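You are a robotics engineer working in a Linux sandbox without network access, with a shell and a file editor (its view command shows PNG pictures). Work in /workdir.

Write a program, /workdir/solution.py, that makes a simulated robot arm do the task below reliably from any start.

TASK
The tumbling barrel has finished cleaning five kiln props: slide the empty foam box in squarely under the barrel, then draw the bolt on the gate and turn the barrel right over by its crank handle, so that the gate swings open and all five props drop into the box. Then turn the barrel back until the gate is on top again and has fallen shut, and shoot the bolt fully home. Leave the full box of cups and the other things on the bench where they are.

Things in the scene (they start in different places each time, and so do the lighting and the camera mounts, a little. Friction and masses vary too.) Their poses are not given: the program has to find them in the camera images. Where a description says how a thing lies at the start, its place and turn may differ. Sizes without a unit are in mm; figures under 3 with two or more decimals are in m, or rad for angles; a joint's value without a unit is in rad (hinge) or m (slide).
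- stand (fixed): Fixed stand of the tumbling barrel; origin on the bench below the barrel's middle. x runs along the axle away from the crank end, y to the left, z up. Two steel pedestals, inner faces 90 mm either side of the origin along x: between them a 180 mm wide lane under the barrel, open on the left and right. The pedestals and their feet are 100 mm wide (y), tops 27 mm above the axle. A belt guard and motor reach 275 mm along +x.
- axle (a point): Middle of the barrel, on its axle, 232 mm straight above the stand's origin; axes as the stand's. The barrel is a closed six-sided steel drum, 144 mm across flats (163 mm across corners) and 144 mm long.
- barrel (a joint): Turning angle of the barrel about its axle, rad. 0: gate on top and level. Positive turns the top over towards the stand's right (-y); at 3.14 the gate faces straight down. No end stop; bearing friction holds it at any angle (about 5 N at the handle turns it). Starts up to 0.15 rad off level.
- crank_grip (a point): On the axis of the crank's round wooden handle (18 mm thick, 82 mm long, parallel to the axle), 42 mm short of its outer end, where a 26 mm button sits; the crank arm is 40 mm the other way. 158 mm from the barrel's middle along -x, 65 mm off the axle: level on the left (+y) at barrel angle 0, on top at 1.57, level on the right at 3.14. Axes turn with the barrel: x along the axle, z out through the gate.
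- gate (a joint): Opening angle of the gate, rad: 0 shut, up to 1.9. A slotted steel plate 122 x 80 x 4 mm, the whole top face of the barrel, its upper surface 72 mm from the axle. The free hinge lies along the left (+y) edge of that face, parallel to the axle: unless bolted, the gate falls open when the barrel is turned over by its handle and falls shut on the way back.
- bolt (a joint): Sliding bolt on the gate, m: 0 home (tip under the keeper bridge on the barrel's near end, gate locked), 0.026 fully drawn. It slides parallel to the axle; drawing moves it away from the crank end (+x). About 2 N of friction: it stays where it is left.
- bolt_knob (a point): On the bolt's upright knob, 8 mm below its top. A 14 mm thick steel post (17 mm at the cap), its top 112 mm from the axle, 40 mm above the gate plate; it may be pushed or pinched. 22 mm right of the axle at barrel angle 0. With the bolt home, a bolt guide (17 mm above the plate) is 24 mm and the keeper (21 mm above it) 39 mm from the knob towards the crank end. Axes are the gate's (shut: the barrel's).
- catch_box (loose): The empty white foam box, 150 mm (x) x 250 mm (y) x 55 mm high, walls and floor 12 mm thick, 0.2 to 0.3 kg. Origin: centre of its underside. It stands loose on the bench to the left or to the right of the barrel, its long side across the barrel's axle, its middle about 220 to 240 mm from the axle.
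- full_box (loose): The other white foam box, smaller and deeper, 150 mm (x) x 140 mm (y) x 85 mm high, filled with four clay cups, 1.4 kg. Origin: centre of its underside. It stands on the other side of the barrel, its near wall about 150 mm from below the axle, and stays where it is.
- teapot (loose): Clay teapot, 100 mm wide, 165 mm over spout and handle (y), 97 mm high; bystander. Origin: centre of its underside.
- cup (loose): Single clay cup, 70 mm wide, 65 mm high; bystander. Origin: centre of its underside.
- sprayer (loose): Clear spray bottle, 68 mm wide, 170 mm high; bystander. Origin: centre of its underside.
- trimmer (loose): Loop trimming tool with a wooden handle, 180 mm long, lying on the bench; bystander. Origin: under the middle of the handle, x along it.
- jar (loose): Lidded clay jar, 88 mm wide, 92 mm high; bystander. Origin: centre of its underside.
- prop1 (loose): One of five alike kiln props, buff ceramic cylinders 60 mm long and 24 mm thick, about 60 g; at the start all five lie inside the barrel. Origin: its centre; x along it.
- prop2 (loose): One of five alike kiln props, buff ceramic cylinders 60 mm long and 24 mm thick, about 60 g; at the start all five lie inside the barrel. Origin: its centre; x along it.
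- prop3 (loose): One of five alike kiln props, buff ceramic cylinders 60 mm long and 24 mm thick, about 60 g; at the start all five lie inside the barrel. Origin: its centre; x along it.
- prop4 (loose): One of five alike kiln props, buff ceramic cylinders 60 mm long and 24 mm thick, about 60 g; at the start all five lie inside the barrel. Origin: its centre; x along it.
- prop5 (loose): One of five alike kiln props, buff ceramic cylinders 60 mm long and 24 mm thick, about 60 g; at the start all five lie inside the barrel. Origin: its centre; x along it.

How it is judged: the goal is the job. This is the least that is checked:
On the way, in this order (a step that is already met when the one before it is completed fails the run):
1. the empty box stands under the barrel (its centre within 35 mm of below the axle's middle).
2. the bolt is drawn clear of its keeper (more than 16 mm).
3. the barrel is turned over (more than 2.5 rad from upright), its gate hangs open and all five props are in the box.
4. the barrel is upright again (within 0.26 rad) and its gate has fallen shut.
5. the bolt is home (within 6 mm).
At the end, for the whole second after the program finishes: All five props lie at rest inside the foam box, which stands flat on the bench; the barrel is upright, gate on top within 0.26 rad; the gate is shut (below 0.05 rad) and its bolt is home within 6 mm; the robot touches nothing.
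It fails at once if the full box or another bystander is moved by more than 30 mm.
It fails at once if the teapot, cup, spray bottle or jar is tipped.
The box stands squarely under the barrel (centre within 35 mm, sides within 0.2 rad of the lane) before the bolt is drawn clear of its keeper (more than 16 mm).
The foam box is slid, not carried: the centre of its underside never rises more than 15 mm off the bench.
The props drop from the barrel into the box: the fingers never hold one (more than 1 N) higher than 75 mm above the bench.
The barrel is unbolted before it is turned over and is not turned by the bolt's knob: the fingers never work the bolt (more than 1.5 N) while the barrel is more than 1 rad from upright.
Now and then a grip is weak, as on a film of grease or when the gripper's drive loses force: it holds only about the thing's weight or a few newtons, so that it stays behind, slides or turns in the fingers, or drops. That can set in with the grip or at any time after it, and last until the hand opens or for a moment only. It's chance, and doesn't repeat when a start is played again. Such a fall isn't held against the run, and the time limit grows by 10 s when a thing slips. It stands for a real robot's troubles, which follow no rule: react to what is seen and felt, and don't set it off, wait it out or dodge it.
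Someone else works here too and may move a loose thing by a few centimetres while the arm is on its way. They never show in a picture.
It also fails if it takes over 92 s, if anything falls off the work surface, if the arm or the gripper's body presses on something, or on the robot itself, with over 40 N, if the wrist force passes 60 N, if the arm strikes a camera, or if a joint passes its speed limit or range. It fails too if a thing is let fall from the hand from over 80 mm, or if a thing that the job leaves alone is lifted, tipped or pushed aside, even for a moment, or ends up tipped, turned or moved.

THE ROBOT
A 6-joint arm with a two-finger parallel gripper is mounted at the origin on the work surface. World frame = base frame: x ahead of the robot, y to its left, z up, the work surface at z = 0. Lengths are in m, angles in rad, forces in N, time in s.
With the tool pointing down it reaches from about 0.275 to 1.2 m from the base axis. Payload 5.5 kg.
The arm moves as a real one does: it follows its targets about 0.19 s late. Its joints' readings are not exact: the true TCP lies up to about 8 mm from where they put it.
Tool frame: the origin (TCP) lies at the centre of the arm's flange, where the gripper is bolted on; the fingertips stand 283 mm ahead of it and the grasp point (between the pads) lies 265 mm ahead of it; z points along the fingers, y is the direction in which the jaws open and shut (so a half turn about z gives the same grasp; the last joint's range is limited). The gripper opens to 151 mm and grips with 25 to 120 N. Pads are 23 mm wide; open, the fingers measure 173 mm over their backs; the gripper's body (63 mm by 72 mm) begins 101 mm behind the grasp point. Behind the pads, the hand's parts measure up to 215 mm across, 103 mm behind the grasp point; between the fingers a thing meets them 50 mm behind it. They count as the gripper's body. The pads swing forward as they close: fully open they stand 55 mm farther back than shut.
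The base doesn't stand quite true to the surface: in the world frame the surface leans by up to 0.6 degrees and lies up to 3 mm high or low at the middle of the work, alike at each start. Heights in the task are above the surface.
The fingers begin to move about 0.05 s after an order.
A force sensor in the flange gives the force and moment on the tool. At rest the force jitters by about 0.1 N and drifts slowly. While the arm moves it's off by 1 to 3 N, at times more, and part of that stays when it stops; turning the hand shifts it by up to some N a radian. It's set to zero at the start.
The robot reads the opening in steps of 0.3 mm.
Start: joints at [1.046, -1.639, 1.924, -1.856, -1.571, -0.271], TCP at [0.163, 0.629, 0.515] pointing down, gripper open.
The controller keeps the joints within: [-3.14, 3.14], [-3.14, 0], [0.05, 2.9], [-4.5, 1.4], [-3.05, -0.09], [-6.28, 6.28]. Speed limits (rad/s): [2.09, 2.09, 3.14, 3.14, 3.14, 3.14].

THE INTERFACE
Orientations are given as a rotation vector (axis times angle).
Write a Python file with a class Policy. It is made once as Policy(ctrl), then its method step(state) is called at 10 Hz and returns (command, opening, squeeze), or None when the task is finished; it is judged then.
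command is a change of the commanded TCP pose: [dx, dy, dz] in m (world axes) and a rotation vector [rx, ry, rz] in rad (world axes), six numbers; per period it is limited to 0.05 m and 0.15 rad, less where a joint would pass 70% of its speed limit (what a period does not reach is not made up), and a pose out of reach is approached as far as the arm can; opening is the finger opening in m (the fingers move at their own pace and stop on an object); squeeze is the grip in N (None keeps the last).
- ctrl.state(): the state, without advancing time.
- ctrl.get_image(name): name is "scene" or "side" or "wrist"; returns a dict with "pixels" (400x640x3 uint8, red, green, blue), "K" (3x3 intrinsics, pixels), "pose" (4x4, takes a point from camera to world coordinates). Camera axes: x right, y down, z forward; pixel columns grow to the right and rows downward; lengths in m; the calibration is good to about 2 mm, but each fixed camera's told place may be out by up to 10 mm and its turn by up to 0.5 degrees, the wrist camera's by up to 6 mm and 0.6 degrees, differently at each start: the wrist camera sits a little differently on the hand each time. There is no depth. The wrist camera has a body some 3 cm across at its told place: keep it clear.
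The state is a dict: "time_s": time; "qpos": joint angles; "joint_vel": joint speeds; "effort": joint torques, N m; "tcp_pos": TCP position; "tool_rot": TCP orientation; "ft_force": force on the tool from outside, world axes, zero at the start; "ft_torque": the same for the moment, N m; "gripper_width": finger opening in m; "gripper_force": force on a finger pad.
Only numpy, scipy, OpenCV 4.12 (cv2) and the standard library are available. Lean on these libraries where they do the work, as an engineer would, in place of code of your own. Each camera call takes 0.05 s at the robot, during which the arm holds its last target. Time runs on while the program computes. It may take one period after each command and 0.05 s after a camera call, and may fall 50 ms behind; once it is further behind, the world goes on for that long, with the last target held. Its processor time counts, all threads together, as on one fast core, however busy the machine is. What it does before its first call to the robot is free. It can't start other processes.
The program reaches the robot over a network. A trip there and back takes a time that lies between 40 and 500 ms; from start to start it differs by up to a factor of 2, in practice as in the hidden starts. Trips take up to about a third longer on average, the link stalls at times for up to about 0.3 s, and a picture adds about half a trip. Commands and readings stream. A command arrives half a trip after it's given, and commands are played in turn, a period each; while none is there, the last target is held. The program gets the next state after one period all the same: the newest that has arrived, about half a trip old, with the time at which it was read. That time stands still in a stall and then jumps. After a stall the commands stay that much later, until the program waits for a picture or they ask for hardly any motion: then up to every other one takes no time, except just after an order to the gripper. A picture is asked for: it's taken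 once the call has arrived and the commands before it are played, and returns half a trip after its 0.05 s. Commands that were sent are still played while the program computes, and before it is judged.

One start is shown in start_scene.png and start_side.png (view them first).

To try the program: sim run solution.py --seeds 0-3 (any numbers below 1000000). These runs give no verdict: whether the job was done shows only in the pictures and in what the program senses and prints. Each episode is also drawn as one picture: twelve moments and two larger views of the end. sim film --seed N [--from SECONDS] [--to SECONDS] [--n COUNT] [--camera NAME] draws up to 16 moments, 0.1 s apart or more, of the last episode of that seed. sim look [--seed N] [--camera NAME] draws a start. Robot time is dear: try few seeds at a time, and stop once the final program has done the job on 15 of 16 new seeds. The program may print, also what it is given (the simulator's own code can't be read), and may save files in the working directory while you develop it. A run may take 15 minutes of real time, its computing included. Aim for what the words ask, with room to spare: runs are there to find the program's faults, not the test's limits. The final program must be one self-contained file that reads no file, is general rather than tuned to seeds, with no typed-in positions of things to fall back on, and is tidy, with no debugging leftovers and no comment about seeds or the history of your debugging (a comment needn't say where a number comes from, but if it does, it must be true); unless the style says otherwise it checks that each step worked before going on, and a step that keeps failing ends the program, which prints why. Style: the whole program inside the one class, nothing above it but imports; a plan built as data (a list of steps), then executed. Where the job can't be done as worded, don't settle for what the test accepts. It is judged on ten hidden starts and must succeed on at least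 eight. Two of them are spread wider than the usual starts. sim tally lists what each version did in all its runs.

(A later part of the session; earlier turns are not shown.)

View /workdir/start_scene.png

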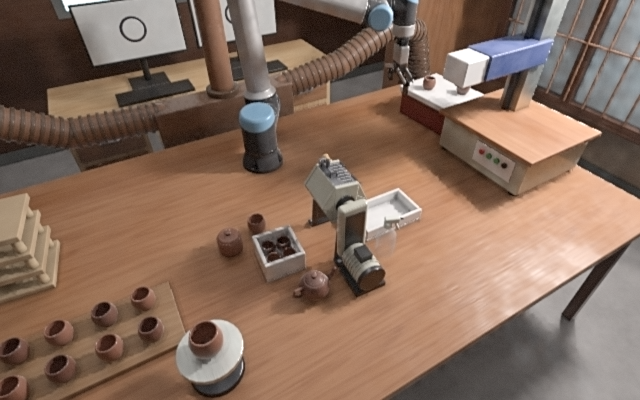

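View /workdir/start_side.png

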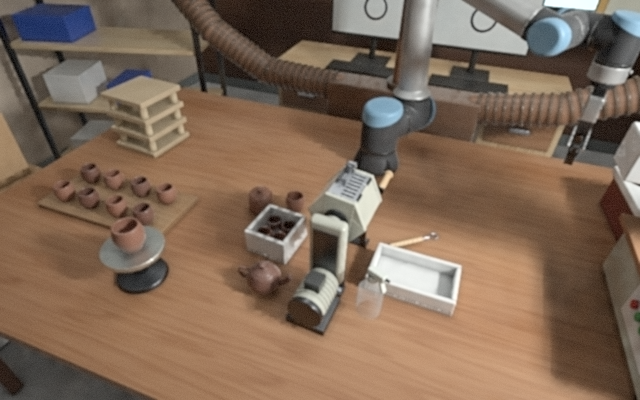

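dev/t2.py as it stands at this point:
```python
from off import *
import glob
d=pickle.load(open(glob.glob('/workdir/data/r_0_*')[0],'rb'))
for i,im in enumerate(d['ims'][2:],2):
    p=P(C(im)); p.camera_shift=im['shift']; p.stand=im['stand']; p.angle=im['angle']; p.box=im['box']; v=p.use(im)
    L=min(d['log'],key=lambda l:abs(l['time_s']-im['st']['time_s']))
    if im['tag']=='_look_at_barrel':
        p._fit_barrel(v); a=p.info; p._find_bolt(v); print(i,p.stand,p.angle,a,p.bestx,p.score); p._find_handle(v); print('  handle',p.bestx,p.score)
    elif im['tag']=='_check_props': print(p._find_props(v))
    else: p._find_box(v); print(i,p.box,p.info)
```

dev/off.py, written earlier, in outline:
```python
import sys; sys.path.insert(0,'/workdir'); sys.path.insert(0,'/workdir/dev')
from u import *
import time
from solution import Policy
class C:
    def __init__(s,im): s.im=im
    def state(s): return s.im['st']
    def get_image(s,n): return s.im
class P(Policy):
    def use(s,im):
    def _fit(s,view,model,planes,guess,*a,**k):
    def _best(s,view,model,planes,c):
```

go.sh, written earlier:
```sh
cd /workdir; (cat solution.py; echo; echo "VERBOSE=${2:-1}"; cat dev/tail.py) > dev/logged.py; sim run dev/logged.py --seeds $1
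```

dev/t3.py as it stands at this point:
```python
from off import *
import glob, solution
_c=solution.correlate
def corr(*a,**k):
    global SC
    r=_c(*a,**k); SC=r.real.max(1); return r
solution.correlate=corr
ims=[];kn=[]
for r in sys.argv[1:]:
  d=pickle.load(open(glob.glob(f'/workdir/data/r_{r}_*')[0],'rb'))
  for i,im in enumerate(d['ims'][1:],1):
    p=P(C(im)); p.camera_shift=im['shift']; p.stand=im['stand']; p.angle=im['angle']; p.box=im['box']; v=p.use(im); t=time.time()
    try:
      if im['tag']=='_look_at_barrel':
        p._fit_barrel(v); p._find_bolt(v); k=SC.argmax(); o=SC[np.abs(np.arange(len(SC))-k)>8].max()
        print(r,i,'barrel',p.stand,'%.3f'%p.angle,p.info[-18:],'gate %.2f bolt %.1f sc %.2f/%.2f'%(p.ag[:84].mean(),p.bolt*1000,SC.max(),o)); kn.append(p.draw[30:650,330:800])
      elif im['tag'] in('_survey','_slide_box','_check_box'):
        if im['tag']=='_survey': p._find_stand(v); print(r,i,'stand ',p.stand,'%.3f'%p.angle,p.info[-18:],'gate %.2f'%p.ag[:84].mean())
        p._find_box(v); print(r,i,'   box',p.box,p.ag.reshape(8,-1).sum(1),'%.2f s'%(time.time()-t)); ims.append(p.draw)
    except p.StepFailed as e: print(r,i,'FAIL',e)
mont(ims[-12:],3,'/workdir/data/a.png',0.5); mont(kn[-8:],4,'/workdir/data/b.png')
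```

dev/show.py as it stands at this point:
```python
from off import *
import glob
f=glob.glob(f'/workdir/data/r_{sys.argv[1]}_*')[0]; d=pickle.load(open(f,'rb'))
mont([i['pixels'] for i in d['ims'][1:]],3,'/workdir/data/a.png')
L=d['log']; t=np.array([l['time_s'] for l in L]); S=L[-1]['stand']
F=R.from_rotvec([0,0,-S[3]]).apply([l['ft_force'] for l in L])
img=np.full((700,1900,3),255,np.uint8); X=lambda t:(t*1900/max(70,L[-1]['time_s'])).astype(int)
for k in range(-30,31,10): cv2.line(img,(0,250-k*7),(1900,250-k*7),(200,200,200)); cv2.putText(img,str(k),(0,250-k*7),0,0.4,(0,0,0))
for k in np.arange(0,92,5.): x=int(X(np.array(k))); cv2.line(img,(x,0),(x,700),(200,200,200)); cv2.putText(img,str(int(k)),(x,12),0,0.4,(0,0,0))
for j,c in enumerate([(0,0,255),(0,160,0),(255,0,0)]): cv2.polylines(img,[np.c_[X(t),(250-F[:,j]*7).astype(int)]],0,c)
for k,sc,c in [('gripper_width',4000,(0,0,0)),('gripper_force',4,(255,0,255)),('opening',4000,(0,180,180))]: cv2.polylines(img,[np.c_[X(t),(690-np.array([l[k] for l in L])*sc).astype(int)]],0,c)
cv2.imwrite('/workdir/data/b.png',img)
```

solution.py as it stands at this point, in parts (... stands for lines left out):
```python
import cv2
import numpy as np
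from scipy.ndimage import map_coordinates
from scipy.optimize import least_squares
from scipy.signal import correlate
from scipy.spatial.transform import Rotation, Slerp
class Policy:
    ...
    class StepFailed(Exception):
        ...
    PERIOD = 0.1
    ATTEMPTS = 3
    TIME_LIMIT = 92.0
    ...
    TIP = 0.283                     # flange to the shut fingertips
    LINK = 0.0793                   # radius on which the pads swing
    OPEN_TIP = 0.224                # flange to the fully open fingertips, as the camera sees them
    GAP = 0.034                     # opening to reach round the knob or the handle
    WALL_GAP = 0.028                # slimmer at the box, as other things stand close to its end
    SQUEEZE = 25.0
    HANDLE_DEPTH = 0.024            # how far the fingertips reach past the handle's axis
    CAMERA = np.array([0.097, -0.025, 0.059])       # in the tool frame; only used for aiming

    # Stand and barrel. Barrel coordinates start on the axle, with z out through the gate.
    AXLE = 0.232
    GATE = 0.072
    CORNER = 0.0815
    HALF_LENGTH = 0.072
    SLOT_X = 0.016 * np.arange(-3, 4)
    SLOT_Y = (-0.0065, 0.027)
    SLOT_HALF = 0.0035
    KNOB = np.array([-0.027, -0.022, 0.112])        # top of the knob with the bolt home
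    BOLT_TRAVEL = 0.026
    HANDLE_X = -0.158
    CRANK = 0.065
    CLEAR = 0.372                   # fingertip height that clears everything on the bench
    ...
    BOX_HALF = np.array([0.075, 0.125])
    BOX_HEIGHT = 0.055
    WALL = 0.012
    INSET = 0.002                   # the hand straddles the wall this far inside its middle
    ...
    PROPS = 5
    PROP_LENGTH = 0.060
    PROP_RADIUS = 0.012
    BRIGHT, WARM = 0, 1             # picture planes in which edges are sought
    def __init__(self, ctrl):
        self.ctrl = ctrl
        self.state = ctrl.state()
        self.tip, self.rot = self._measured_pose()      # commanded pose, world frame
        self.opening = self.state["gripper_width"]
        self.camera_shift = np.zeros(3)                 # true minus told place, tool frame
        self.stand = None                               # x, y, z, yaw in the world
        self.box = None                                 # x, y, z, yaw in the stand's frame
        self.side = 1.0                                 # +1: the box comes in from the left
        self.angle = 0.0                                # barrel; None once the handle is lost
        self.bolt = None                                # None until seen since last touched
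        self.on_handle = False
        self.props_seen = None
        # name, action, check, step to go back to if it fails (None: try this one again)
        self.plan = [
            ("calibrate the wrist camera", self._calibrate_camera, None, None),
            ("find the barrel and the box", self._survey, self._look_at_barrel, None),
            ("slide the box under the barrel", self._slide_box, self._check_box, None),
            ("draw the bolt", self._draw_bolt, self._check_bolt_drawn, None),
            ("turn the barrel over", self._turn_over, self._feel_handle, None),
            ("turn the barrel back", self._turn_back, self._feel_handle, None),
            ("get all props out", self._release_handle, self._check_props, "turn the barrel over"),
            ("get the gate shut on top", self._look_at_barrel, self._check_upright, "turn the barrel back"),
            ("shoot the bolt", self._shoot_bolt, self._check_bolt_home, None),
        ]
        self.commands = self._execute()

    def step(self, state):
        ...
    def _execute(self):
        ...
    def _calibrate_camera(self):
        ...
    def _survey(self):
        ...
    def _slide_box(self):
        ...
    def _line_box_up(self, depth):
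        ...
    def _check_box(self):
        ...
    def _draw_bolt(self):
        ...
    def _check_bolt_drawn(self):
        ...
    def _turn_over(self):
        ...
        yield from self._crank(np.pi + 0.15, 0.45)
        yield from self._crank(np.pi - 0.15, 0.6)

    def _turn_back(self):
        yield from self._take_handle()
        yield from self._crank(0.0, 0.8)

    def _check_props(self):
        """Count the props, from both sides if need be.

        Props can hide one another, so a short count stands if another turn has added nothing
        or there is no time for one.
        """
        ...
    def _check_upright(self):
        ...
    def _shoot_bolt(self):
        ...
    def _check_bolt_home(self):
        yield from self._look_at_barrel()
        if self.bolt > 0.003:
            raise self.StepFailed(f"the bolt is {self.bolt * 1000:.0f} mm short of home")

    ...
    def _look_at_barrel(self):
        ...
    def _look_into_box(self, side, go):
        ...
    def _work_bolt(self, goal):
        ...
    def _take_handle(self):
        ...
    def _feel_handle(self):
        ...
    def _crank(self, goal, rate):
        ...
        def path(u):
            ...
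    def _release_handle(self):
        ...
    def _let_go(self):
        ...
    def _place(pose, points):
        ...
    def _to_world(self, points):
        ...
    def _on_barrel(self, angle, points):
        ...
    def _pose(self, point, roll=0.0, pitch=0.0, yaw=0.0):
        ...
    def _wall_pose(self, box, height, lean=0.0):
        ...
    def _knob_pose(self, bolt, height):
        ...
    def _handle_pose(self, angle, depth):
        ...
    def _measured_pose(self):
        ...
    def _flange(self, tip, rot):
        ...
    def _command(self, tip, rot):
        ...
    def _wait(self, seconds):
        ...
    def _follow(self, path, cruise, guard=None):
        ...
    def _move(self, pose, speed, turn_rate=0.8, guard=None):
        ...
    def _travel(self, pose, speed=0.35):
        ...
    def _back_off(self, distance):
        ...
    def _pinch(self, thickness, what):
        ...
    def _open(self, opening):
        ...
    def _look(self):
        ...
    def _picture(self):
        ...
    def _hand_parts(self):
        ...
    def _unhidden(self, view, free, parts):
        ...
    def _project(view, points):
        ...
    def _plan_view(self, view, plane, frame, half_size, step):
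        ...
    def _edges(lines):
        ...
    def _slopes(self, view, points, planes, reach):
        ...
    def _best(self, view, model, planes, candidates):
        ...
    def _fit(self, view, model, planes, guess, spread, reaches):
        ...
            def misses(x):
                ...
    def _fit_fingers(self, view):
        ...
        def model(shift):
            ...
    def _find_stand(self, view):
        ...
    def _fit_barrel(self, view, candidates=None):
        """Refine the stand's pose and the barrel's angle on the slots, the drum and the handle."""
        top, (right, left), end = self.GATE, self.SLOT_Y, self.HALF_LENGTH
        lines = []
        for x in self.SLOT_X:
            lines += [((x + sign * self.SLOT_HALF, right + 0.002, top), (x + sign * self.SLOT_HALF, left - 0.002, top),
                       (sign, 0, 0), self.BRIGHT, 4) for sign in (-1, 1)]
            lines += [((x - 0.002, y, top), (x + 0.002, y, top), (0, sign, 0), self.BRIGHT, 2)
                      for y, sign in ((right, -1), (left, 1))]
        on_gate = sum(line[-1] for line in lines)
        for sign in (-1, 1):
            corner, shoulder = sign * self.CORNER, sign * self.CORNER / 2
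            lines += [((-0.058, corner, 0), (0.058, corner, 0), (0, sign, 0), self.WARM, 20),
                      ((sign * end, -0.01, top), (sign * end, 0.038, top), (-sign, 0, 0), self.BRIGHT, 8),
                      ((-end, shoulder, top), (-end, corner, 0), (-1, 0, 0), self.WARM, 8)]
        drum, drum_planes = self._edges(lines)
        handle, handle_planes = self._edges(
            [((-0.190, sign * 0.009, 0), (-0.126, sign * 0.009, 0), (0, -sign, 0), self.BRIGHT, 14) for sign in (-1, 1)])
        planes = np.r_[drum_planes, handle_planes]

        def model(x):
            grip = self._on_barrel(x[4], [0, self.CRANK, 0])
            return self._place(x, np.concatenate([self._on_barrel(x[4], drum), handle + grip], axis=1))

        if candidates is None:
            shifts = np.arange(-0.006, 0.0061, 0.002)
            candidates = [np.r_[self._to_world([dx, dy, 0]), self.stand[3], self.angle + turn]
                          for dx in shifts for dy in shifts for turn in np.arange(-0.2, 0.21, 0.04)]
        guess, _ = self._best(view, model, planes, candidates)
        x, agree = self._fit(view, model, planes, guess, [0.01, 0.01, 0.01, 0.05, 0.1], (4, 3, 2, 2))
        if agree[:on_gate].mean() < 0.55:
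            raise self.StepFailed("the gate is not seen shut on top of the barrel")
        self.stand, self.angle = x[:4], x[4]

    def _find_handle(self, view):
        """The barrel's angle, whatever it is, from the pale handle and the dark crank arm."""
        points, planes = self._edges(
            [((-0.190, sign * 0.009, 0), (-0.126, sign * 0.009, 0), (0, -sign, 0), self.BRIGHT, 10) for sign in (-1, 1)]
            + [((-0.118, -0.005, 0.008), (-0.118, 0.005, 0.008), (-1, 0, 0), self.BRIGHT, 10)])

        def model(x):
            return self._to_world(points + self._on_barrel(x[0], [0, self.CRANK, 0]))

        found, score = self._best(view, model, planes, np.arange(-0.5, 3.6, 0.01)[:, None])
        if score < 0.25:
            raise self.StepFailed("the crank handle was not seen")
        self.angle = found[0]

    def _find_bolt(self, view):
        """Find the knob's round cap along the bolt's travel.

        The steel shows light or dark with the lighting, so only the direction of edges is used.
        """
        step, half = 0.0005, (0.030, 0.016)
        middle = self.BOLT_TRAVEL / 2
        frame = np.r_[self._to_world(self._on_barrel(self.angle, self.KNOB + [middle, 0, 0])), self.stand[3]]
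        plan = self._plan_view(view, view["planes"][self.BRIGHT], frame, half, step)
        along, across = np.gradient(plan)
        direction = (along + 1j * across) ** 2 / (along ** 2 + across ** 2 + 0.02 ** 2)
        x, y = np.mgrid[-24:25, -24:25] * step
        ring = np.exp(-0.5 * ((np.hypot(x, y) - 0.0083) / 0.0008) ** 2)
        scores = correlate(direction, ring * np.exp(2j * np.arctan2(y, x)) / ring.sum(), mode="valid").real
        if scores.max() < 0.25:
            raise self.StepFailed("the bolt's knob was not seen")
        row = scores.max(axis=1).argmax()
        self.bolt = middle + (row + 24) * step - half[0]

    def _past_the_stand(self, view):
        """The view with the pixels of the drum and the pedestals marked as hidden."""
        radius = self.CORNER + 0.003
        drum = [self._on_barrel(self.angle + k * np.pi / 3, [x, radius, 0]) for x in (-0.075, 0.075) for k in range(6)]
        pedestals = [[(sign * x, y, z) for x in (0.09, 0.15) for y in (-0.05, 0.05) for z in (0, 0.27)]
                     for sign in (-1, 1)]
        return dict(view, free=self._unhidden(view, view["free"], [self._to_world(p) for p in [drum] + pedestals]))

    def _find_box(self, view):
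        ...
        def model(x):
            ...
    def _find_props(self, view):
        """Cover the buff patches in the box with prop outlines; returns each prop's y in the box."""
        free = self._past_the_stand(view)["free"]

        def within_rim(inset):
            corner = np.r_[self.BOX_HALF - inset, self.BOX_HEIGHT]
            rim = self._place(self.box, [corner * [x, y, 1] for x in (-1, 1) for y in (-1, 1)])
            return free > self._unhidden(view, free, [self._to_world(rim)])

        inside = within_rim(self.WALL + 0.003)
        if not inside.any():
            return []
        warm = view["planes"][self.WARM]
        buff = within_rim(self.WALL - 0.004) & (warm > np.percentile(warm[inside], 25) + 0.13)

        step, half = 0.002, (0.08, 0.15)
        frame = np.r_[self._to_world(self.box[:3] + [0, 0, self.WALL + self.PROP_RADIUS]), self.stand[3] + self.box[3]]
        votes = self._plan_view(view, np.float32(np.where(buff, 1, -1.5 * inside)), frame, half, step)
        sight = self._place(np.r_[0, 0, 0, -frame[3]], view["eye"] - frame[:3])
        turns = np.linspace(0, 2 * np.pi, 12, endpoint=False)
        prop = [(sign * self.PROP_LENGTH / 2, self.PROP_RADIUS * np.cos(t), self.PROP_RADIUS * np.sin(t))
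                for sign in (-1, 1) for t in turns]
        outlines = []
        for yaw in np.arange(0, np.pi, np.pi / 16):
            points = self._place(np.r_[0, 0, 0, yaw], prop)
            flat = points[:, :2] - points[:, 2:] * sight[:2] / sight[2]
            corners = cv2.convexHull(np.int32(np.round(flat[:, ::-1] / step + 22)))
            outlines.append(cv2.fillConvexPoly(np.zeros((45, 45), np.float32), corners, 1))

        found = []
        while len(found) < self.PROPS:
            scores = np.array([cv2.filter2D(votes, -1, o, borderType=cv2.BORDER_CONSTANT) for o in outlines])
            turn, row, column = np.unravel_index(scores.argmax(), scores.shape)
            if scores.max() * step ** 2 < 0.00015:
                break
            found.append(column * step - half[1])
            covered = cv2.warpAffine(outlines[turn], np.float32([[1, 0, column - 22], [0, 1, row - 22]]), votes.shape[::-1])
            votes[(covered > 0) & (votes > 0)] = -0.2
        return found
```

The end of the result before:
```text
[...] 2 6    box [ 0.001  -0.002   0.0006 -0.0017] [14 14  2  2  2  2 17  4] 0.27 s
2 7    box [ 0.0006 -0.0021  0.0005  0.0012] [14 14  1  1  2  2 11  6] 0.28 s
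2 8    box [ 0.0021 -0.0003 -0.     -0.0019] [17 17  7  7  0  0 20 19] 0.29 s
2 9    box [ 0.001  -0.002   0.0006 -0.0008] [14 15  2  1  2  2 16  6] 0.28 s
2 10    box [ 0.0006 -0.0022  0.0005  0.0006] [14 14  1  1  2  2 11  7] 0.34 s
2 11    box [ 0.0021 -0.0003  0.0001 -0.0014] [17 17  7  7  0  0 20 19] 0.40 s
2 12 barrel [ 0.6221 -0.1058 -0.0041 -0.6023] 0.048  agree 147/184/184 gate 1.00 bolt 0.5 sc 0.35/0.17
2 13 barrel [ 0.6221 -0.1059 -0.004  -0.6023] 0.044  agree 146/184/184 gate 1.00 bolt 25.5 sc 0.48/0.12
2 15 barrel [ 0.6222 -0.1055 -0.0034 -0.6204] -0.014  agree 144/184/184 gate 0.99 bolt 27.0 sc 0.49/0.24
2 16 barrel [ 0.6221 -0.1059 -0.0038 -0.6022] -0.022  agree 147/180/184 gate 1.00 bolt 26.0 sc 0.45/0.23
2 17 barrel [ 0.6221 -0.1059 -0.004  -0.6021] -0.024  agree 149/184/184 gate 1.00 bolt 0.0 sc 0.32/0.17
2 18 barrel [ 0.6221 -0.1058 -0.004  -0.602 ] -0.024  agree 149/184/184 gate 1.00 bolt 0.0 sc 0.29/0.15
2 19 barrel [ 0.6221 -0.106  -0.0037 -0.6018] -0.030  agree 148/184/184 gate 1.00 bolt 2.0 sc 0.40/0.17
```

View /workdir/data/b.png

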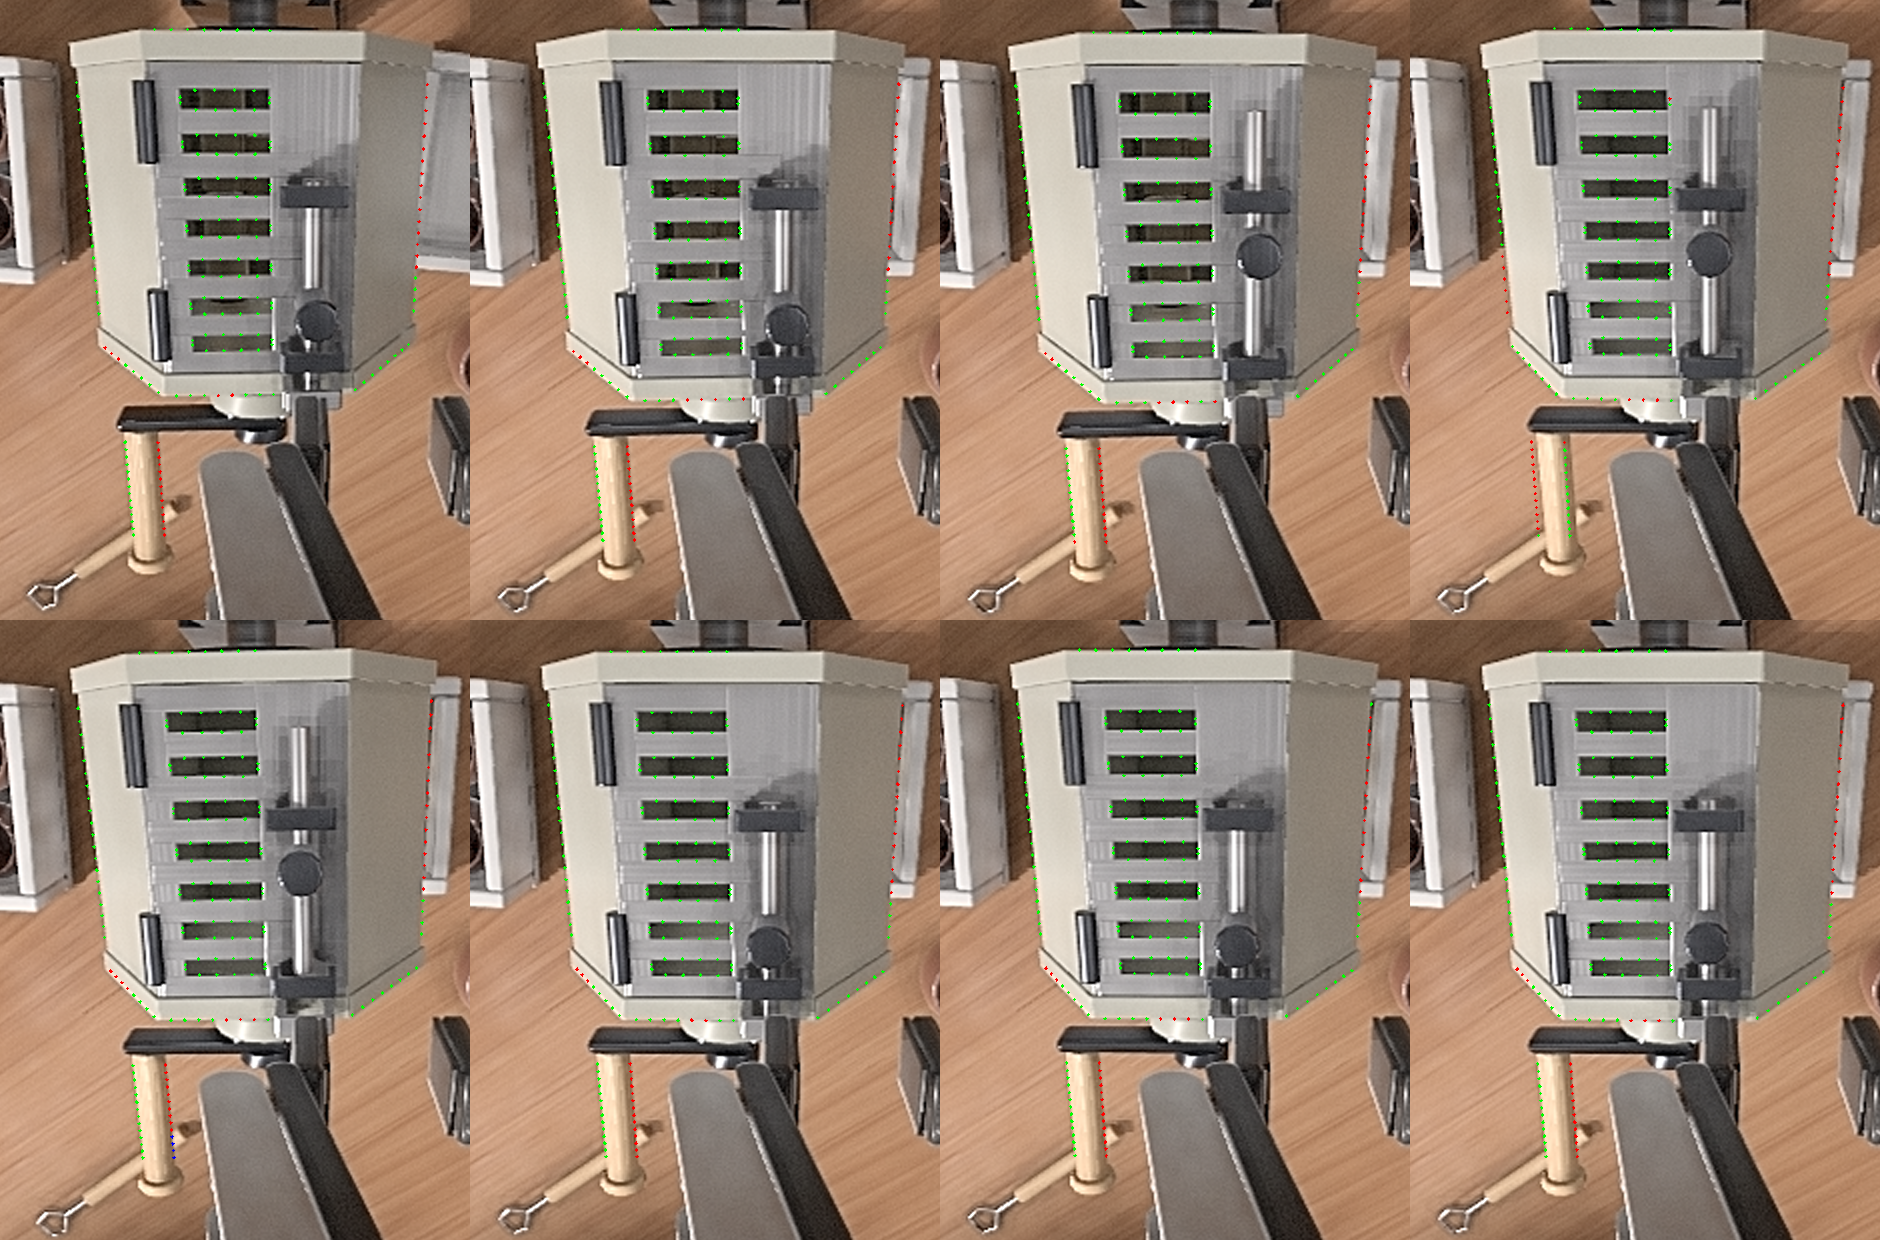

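```bash
cd /workdir; python3 - <<'E'
s=open('solution.py').read()
def between(a,b,new):
    global s
    i=s.index(a); j=s.index(b,i); s=s[:i]+new+s[j:]
def rep(a,b):
    global s
    assert s.count(a)==1,a
    s=s.replace(a,b)
between("            corner, shoulder = sign","        if candidates is None",'''            side, corner = sign * (self.CORNER - 0.0018), sign * self.CORNER
            lines += [((-0.058, side, 0), (0.058, side, 0), (0, sign, 0), self.WARM, 24),
                      ((sign * end, -0.01, top), (sign * end, 0.038, top), (-sign, 0, 0), self.BRIGHT, 8),
                      ((end, 0.7 * corner, 0.6 * top), (end, corner, 0), (1, 0, 0), self.WARM, 6),
                      ((-end, 0.5 * corner, top), (-end, corner, 0), (-1, 0, 0), self.WARM, 12)]
        points, planes = self._edges(lines)

        def model(x):
            return self._place(x, self._on_barrel(x[4], points))

''')
rep("on the slots, the drum and the handle.","on the slots and the drum's outline.")
rep("    CORNER = 0.0815\n","    CORNER = 0.083                  # of the end plates, which stand a little proud of the drum\n")
rep("radius = self.CORNER + 0.003","radius = self.CORNER + 0.002")
rep("[((-0.118, -0.005, 0.008), (-0.118, 0.005, 0.008)","[((-0.1195, -0.005, 0.008), (-0.1195, 0.005, 0.008)")
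rep("if self.bolt > 0.003:","if self.bolt > 0.0035:")
open('solution.py','w').write(s)
E
cd dev; python3 t3.py 0 1 2 | grep -v "  box"; python3 t2.py | grep -v guess; cp ../solution.py /tmp/keep.py
for v in "0.0083 0.0008 0.02" "0.0080 0.0008 0.02" "0.0086 0.0008 0.02" "0.0083 0.0008 0.01" "0.0083 0.0012 0.02" "0.0083 0.0005 0.02" "0.0083 0.0008 0.04"; do set -- $v; sed "s/- 0.0083) \/ 0.0008/- $1) \/ $2/; s/+ 0.02 \*\* 2/+ $3 ** 2/; s/scores.max() < 0.25/scores.max() < 0.1/" /tmp/keep.py > ../solution.py; rm -rf ../__pycache__; echo $v $(python3 t3.py 0 1 2 | grep barrel | awk '{print $NF}'); done; cp /tmp/keep.py ../solution.py
```

```text
0 1 stand  [0.6436 0.1212 0.0026 0.0072] 0.089  agree 167/184/184 gate 1.00
0 2 barrel [ 0.6432  0.121  -0.0021  0.0099] 0.085  agree 164/183/184 gate 1.00 bolt 0.5 sc 0.50/0.21
0 6 barrel [ 0.6433  0.1209 -0.0019  0.0103] 0.084  agree 162/183/184 gate 1.00 bolt 0.5 sc 0.53/0.25
0 7 barrel [ 0.6432  0.1209 -0.0021  0.0107] 0.075  agree 162/183/184 gate 0.99 bolt 25.5 sc 0.33/0.18
0 9 barrel [ 0.6432  0.121  -0.0022  0.0103] 0.018  agree 165/184/184 gate 1.00 bolt 25.0 sc 0.43/0.19
0 10 barrel [ 0.6432  0.1209 -0.0022  0.0106] 0.011  agree 165/184/184 gate 1.00 bolt 1.0 sc 0.51/0.21
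1 1 stand  [ 0.5475  0.0293 -0.0015 -0.2643] -0.128  agree 166/184/184 gate 1.00
1 2 barrel [ 0.5486  0.0272 -0.0032 -0.2578] -0.126  agree 161/183/184 gate 1.00 bolt 0.0 sc 0.36/0.18
2 1 stand  [ 0.6218 -0.1068  0.0024 -0.5914] 0.023  agree 152/184/184 gate 1.00
2 2 barrel [ 0.6223 -0.1056 -0.0046 -0.6014] 0.052  agree 163/184/184 gate 1.00 bolt 0.0 sc 0.37/0.16
2 12 barrel [ 0.6224 -0.1056 -0.0044 -0.6001] 0.052  agree 160/184/184 gate 1.00 bolt 0.0 sc 0.35/0.16
2 13 barrel [ 0.6223 -0.1055 -0.0044 -0.6002] 0.049  agree 161/184/184 gate 1.00 bolt 25.5 sc 0.48/0.13
2 15 barrel [ 0.6223 -0.1056 -0.0044 -0.6   ] -0.017  agree 162/184/184 gate 1.00 bolt 26.0 sc 0.49/0.23
2 16 barrel [ 0.6223 -0.1056 -0.0043 -0.6005] -0.017  agree 161/184/184 gate 1.00 bolt 26.0 sc 0.47/0.24
2 17 barrel [ 0.6223 -0.1057 -0.0042 -0.6001] -0.020  agree 161/184/184 gate 1.00 bolt 0.0 sc 0.32/0.17
2 18 barrel [ 0.6223 -0.1057 -0.0042 -0.5998] -0.020  agree 161/184/184 gate 1.00 bolt 0.0 sc 0.28/0.17
2 19 barrel [ 0.6223 -0.1057 -0.0042 -0.5999] -0.025  agree 162/184/184 gate 1.00 bolt 1.5 sc 0.40/0.18
  handle [0.08] 0.5493838
  handle [0.08] 0.5030173
  handle [0.07] 0.5082487
[np.float64(-0.045999999999999985), np.float64(-0.096), np.float64(-0.045999999999999985), np.float64(-0.102)]
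  handle [0.01] 0.5296084
  handle [0.] 0.5244545
0.0083 0.0008 0.02 0.50/0.21 0.53/0.25 0.33/0.18 0.43/0.19 0.51/0.21 0.36/0.18 0.37/0.16 0.35/0.16 0.48/0.13 0.49/0.23 0.47/0.24 0.32/0.17 0.28/0.17 0.40/0.18
0.0080 0.0008 0.02 0.55/0.18 0.58/0.24 0.39/0.19 0.48/0.19 0.57/0.18 0.42/0.17 0.41/0.15 0.43/0.16 0.51/0.13 0.54/0.24 0.51/0.25 0.38/0.16 0.33/0.14 0.48/0.16
0.0086 0.0008 0.02 0.42/0.23 0.45/0.26 0.28/0.17 0.36/0.19 0.43/0.24 0.27/0.15 0.32/0.17 0.27/0.16 0.42/0.13 0.43/0.22 0.41/0.23 0.26/0.19 0.23/0.19 0.32/0.19
0.0083 0.0008 0.01 0.53/0.24 0.57/0.27 0.38/0.22 0.46/0.21 0.54/0.22 0.36/0.18 0.40/0.20 0.38/0.19 0.50/0.15 0.52/0.24 0.50/0.25 0.33/0.18 0.29/0.17 0.42/0.19
0.0083 0.0012 0.02 0.39/0.18 0.41/0.23 0.27/0.16 0.35/0.16 0.41/0.19 0.28/0.15 0.30/0.15 0.29/0.13 0.38/0.11 0.39/0.18 0.37/0.19 0.26/0.15 0.23/0.14 0.33/0.14
0.0083 0.0005 0.02 0.60/0.22 0.63/0.23 0.39/0.19 0.49/0.21 0.61/0.24 0.44/0.22 0.45/0.18 0.40/0.21 0.60/0.14 0.56/0.27 0.56/0.27 0.39/0.19 0.34/0.19 0.47/0.21
0.0083 0.0008 0.04 0.43/0.15 0.45/0.19 0.25/0.13 0.34/0.14 0.44/0.17 0.33/0.16 0.32/0.14 0.30/0.13 0.43/0.11 0.43/0.22 0.41/0.23 0.28/0.13 0.24/0.15 0.35/0.15
```

```bash
cd /workdir; sed -i 's/- 0.0083) \/ 0.0008/- 0.008) \/ 0.0006/' solution.py; cd dev; cat > t4.py <<'E'
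from off import *
import glob
ims=[]
class Q(P):
    def _plan_view(s,*a):
        r=super()._plan_view(*a); s.v0=r.copy(); s.v=r; return r
for r in sys.argv[1:]:
  d=pickle.load(open(glob.glob(f'/workdir/data/r_{r}_*')[0],'rb'))
  for i,im in enumerate(d['ims']):
    if im['tag']!='_check_props': continue
    p=Q(C(im)); p.camera_shift=im['shift']; p.stand=im['stand']; p.angle=im['angle'] or 0; p.box=im['box']; v=p.use(im)
    f=p._find_props(v); print(r,np.array(f),'left over',(p.v>0).sum()*4)
    g=lambda a:cv2.resize(cv2.cvtColor(np.uint8(np.clip(a[::-1,::-1]*80+128,0,255)),cv2.COLOR_GRAY2RGB),(300,160))
    c=cv2.resize(im['pixels'][20:190,225:410],(348,320),interpolation=cv2.INTER_CUBIC); cv2.putText(c,f'{r}: {len(f)}',(5,310),0,0.8,(0,255,0),2)
    ims.append(np.hstack([c,np.vstack([g(p.v0),g(p.v)])]))
mont(ims,3,'/workdir/data/a.png')
E
python3 t4.py 0 2
```

View /workdir/data/a.png

```text
0 [-0.046 -0.096 -0.046 -0.102] left over 524
2 [-0.074 -0.054  0.024 -0.102 -0.096] left over 672
```

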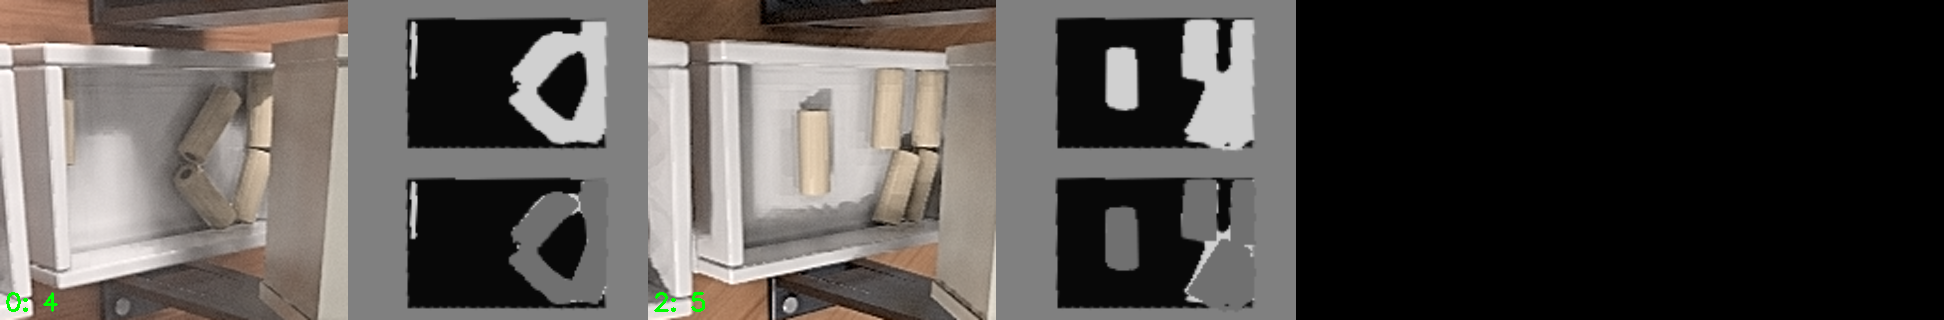

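```bash
cd /workdir; sed -i 's/within_rim(self.WALL + 0.003)/within_rim(self.WALL + 0.007)/' solution.py; cd dev; python3 t4.py 0 2; bash go.sh 17 0; bash go.sh 0 0; bash go.sh 19 0
```

```text
0 [-0.046 -0.096 -0.046 -0.102  0.1  ] left over 292
2 [-0.074 -0.054  0.024 -0.102 -0.102] left over 716
seed 17: ran (64.09 s, 2.59 s of it while the program computed)
  peaks (forces smoothed over 0.04 s; joint_speed as a share of its limit): {'wrist_N': 22.51, 'joint_speed': 0.37}
  printed:
       4.2 _find_box [-0.0026  0.2304  0.0003 -0.0505]
       6.4 _find_bolt (array([ 0.5437, -0.0901, -0.0029, -0.4848]), 0.056, 0.0005)
    slide the box under the barrel, attempt 1: the outline of the box was not made out
       12.3 _find_box [-0.0052  0.2333  0.0002 -0.0515]
       16.0 _find_box [-0.0005  0.1931  0.0003 -0.0051]
       23.2 _find_box [ 0.001  -0.0004 -0.0006 -0.0035]
       26.4 _find_bolt (array([ 0.5436, -0.0902, -0.0027, -0.4836]), 0.054, 0.0005)
       32.4 _find_bolt (array([ 0.5435, -0.0902, -0.0028, -0.4836]), 0.052, 0.0245)
       52.8 _find_props [-0.084 -0.046  0.    -0.108 -0.112]
       56.1 _find_bolt (array([ 0.5436, -0.0901, -0.0028, -0.4843]), 0.006, 0.0255)
       62.5 _find_bolt (array([ 0.5435, -0.0901, -0.0028, -0.4842]), 0.006, 0.0005)
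    Done: 5 props seen in the box, the barrel is shut and bolted.
    /workdir/data/r_3_4263.pkl
seed 17 drawn, picture: /workdir/pics/film_8_17.png
1 run
seed 0: ran (60.78 s, 1.71 s of it while the program computed)
  peaks (forces smoothed over 0.04 s; joint_speed as a share of its limit): {'wrist_N': 22.64, 'joint_speed': 0.4}
  printed:
       3.6 _find_box [ 0.0019 -0.2178 -0.0009  0.0581]
       5.7 _find_bolt (array([ 0.5486,  0.0272, -0.0034, -0.2586]), -0.125, 0.0)
       9.1 _find_box [ 0.003  -0.2196  0.0012  0.048 ]
       12.6 _find_box [-0.0005 -0.1926  0.0008  0.0056]
       19.9 _find_box [0.0011 0.0017 0.0024 0.0053]
       28.9 _find_bolt (array([ 0.5488,  0.0276, -0.0034, -0.254 ]), -0.13, 0.0245)
       49.5 _find_props [-0.086 -0.088  0.034 -0.114 -0.09 ]
       52.8 _find_bolt (array([ 0.5487,  0.0271, -0.0032, -0.2577]), -0.004, 0.025)
       59.1 _find_bolt (array([ 0.5487,  0.0271, -0.003 , -0.2584]), -0.019, 0.0)
    Done: 5 props seen in the box, the barrel is shut and bolted.
    /workdir/data/r_4_3483.pkl
seed 0 drawn, picture: /workdir/pics/film_9_0.png
1 run
seed 19: ran (61.03 s, 2.47 s of it while the program computed)
  peaks (forces smoothed over 0.04 s; joint_speed as a share of its limit): {'wrist_N': 20.79, 'joint_speed': 0.36}
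  printed:
       4.6 _find_box [-0.0031  0.2332 -0.      0.0092]
       6.6 _find_bolt (array([ 0.5914, -0.075 , -0.003 , -0.2082]), 0.033, 0.0)
       10.1 _find_box [-0.0092  0.2337 -0.0017  0.016 ]
       13.9 _find_box [-0.0007  0.1934 -0.0016 -0.0037]
       21.2 _find_box [ 0.0026 -0.0001 -0.0027 -0.0014]
       29.4 _find_bolt (array([ 0.5913, -0.0751, -0.0028, -0.2073]), 0.024, 0.025)
       49.8 _find_props [-0.09  -0.064 -0.106 -0.07  -0.12 ]
       53.1 _find_bolt (array([ 0.5914, -0.0751, -0.0029, -0.2063]), -0.001, 0.025)
       59.5 _find_bolt (array([ 0.5914, -0.075 , -0.0029, -0.2072]), -0.007, 0.0)
    Done: 5 props seen in the box, the barrel is shut and bolted.
    /workdir/data/r_5_0410.pkl
seed 19 drawn, picture: /workdir/pics/film_10_19.png
1 run
```

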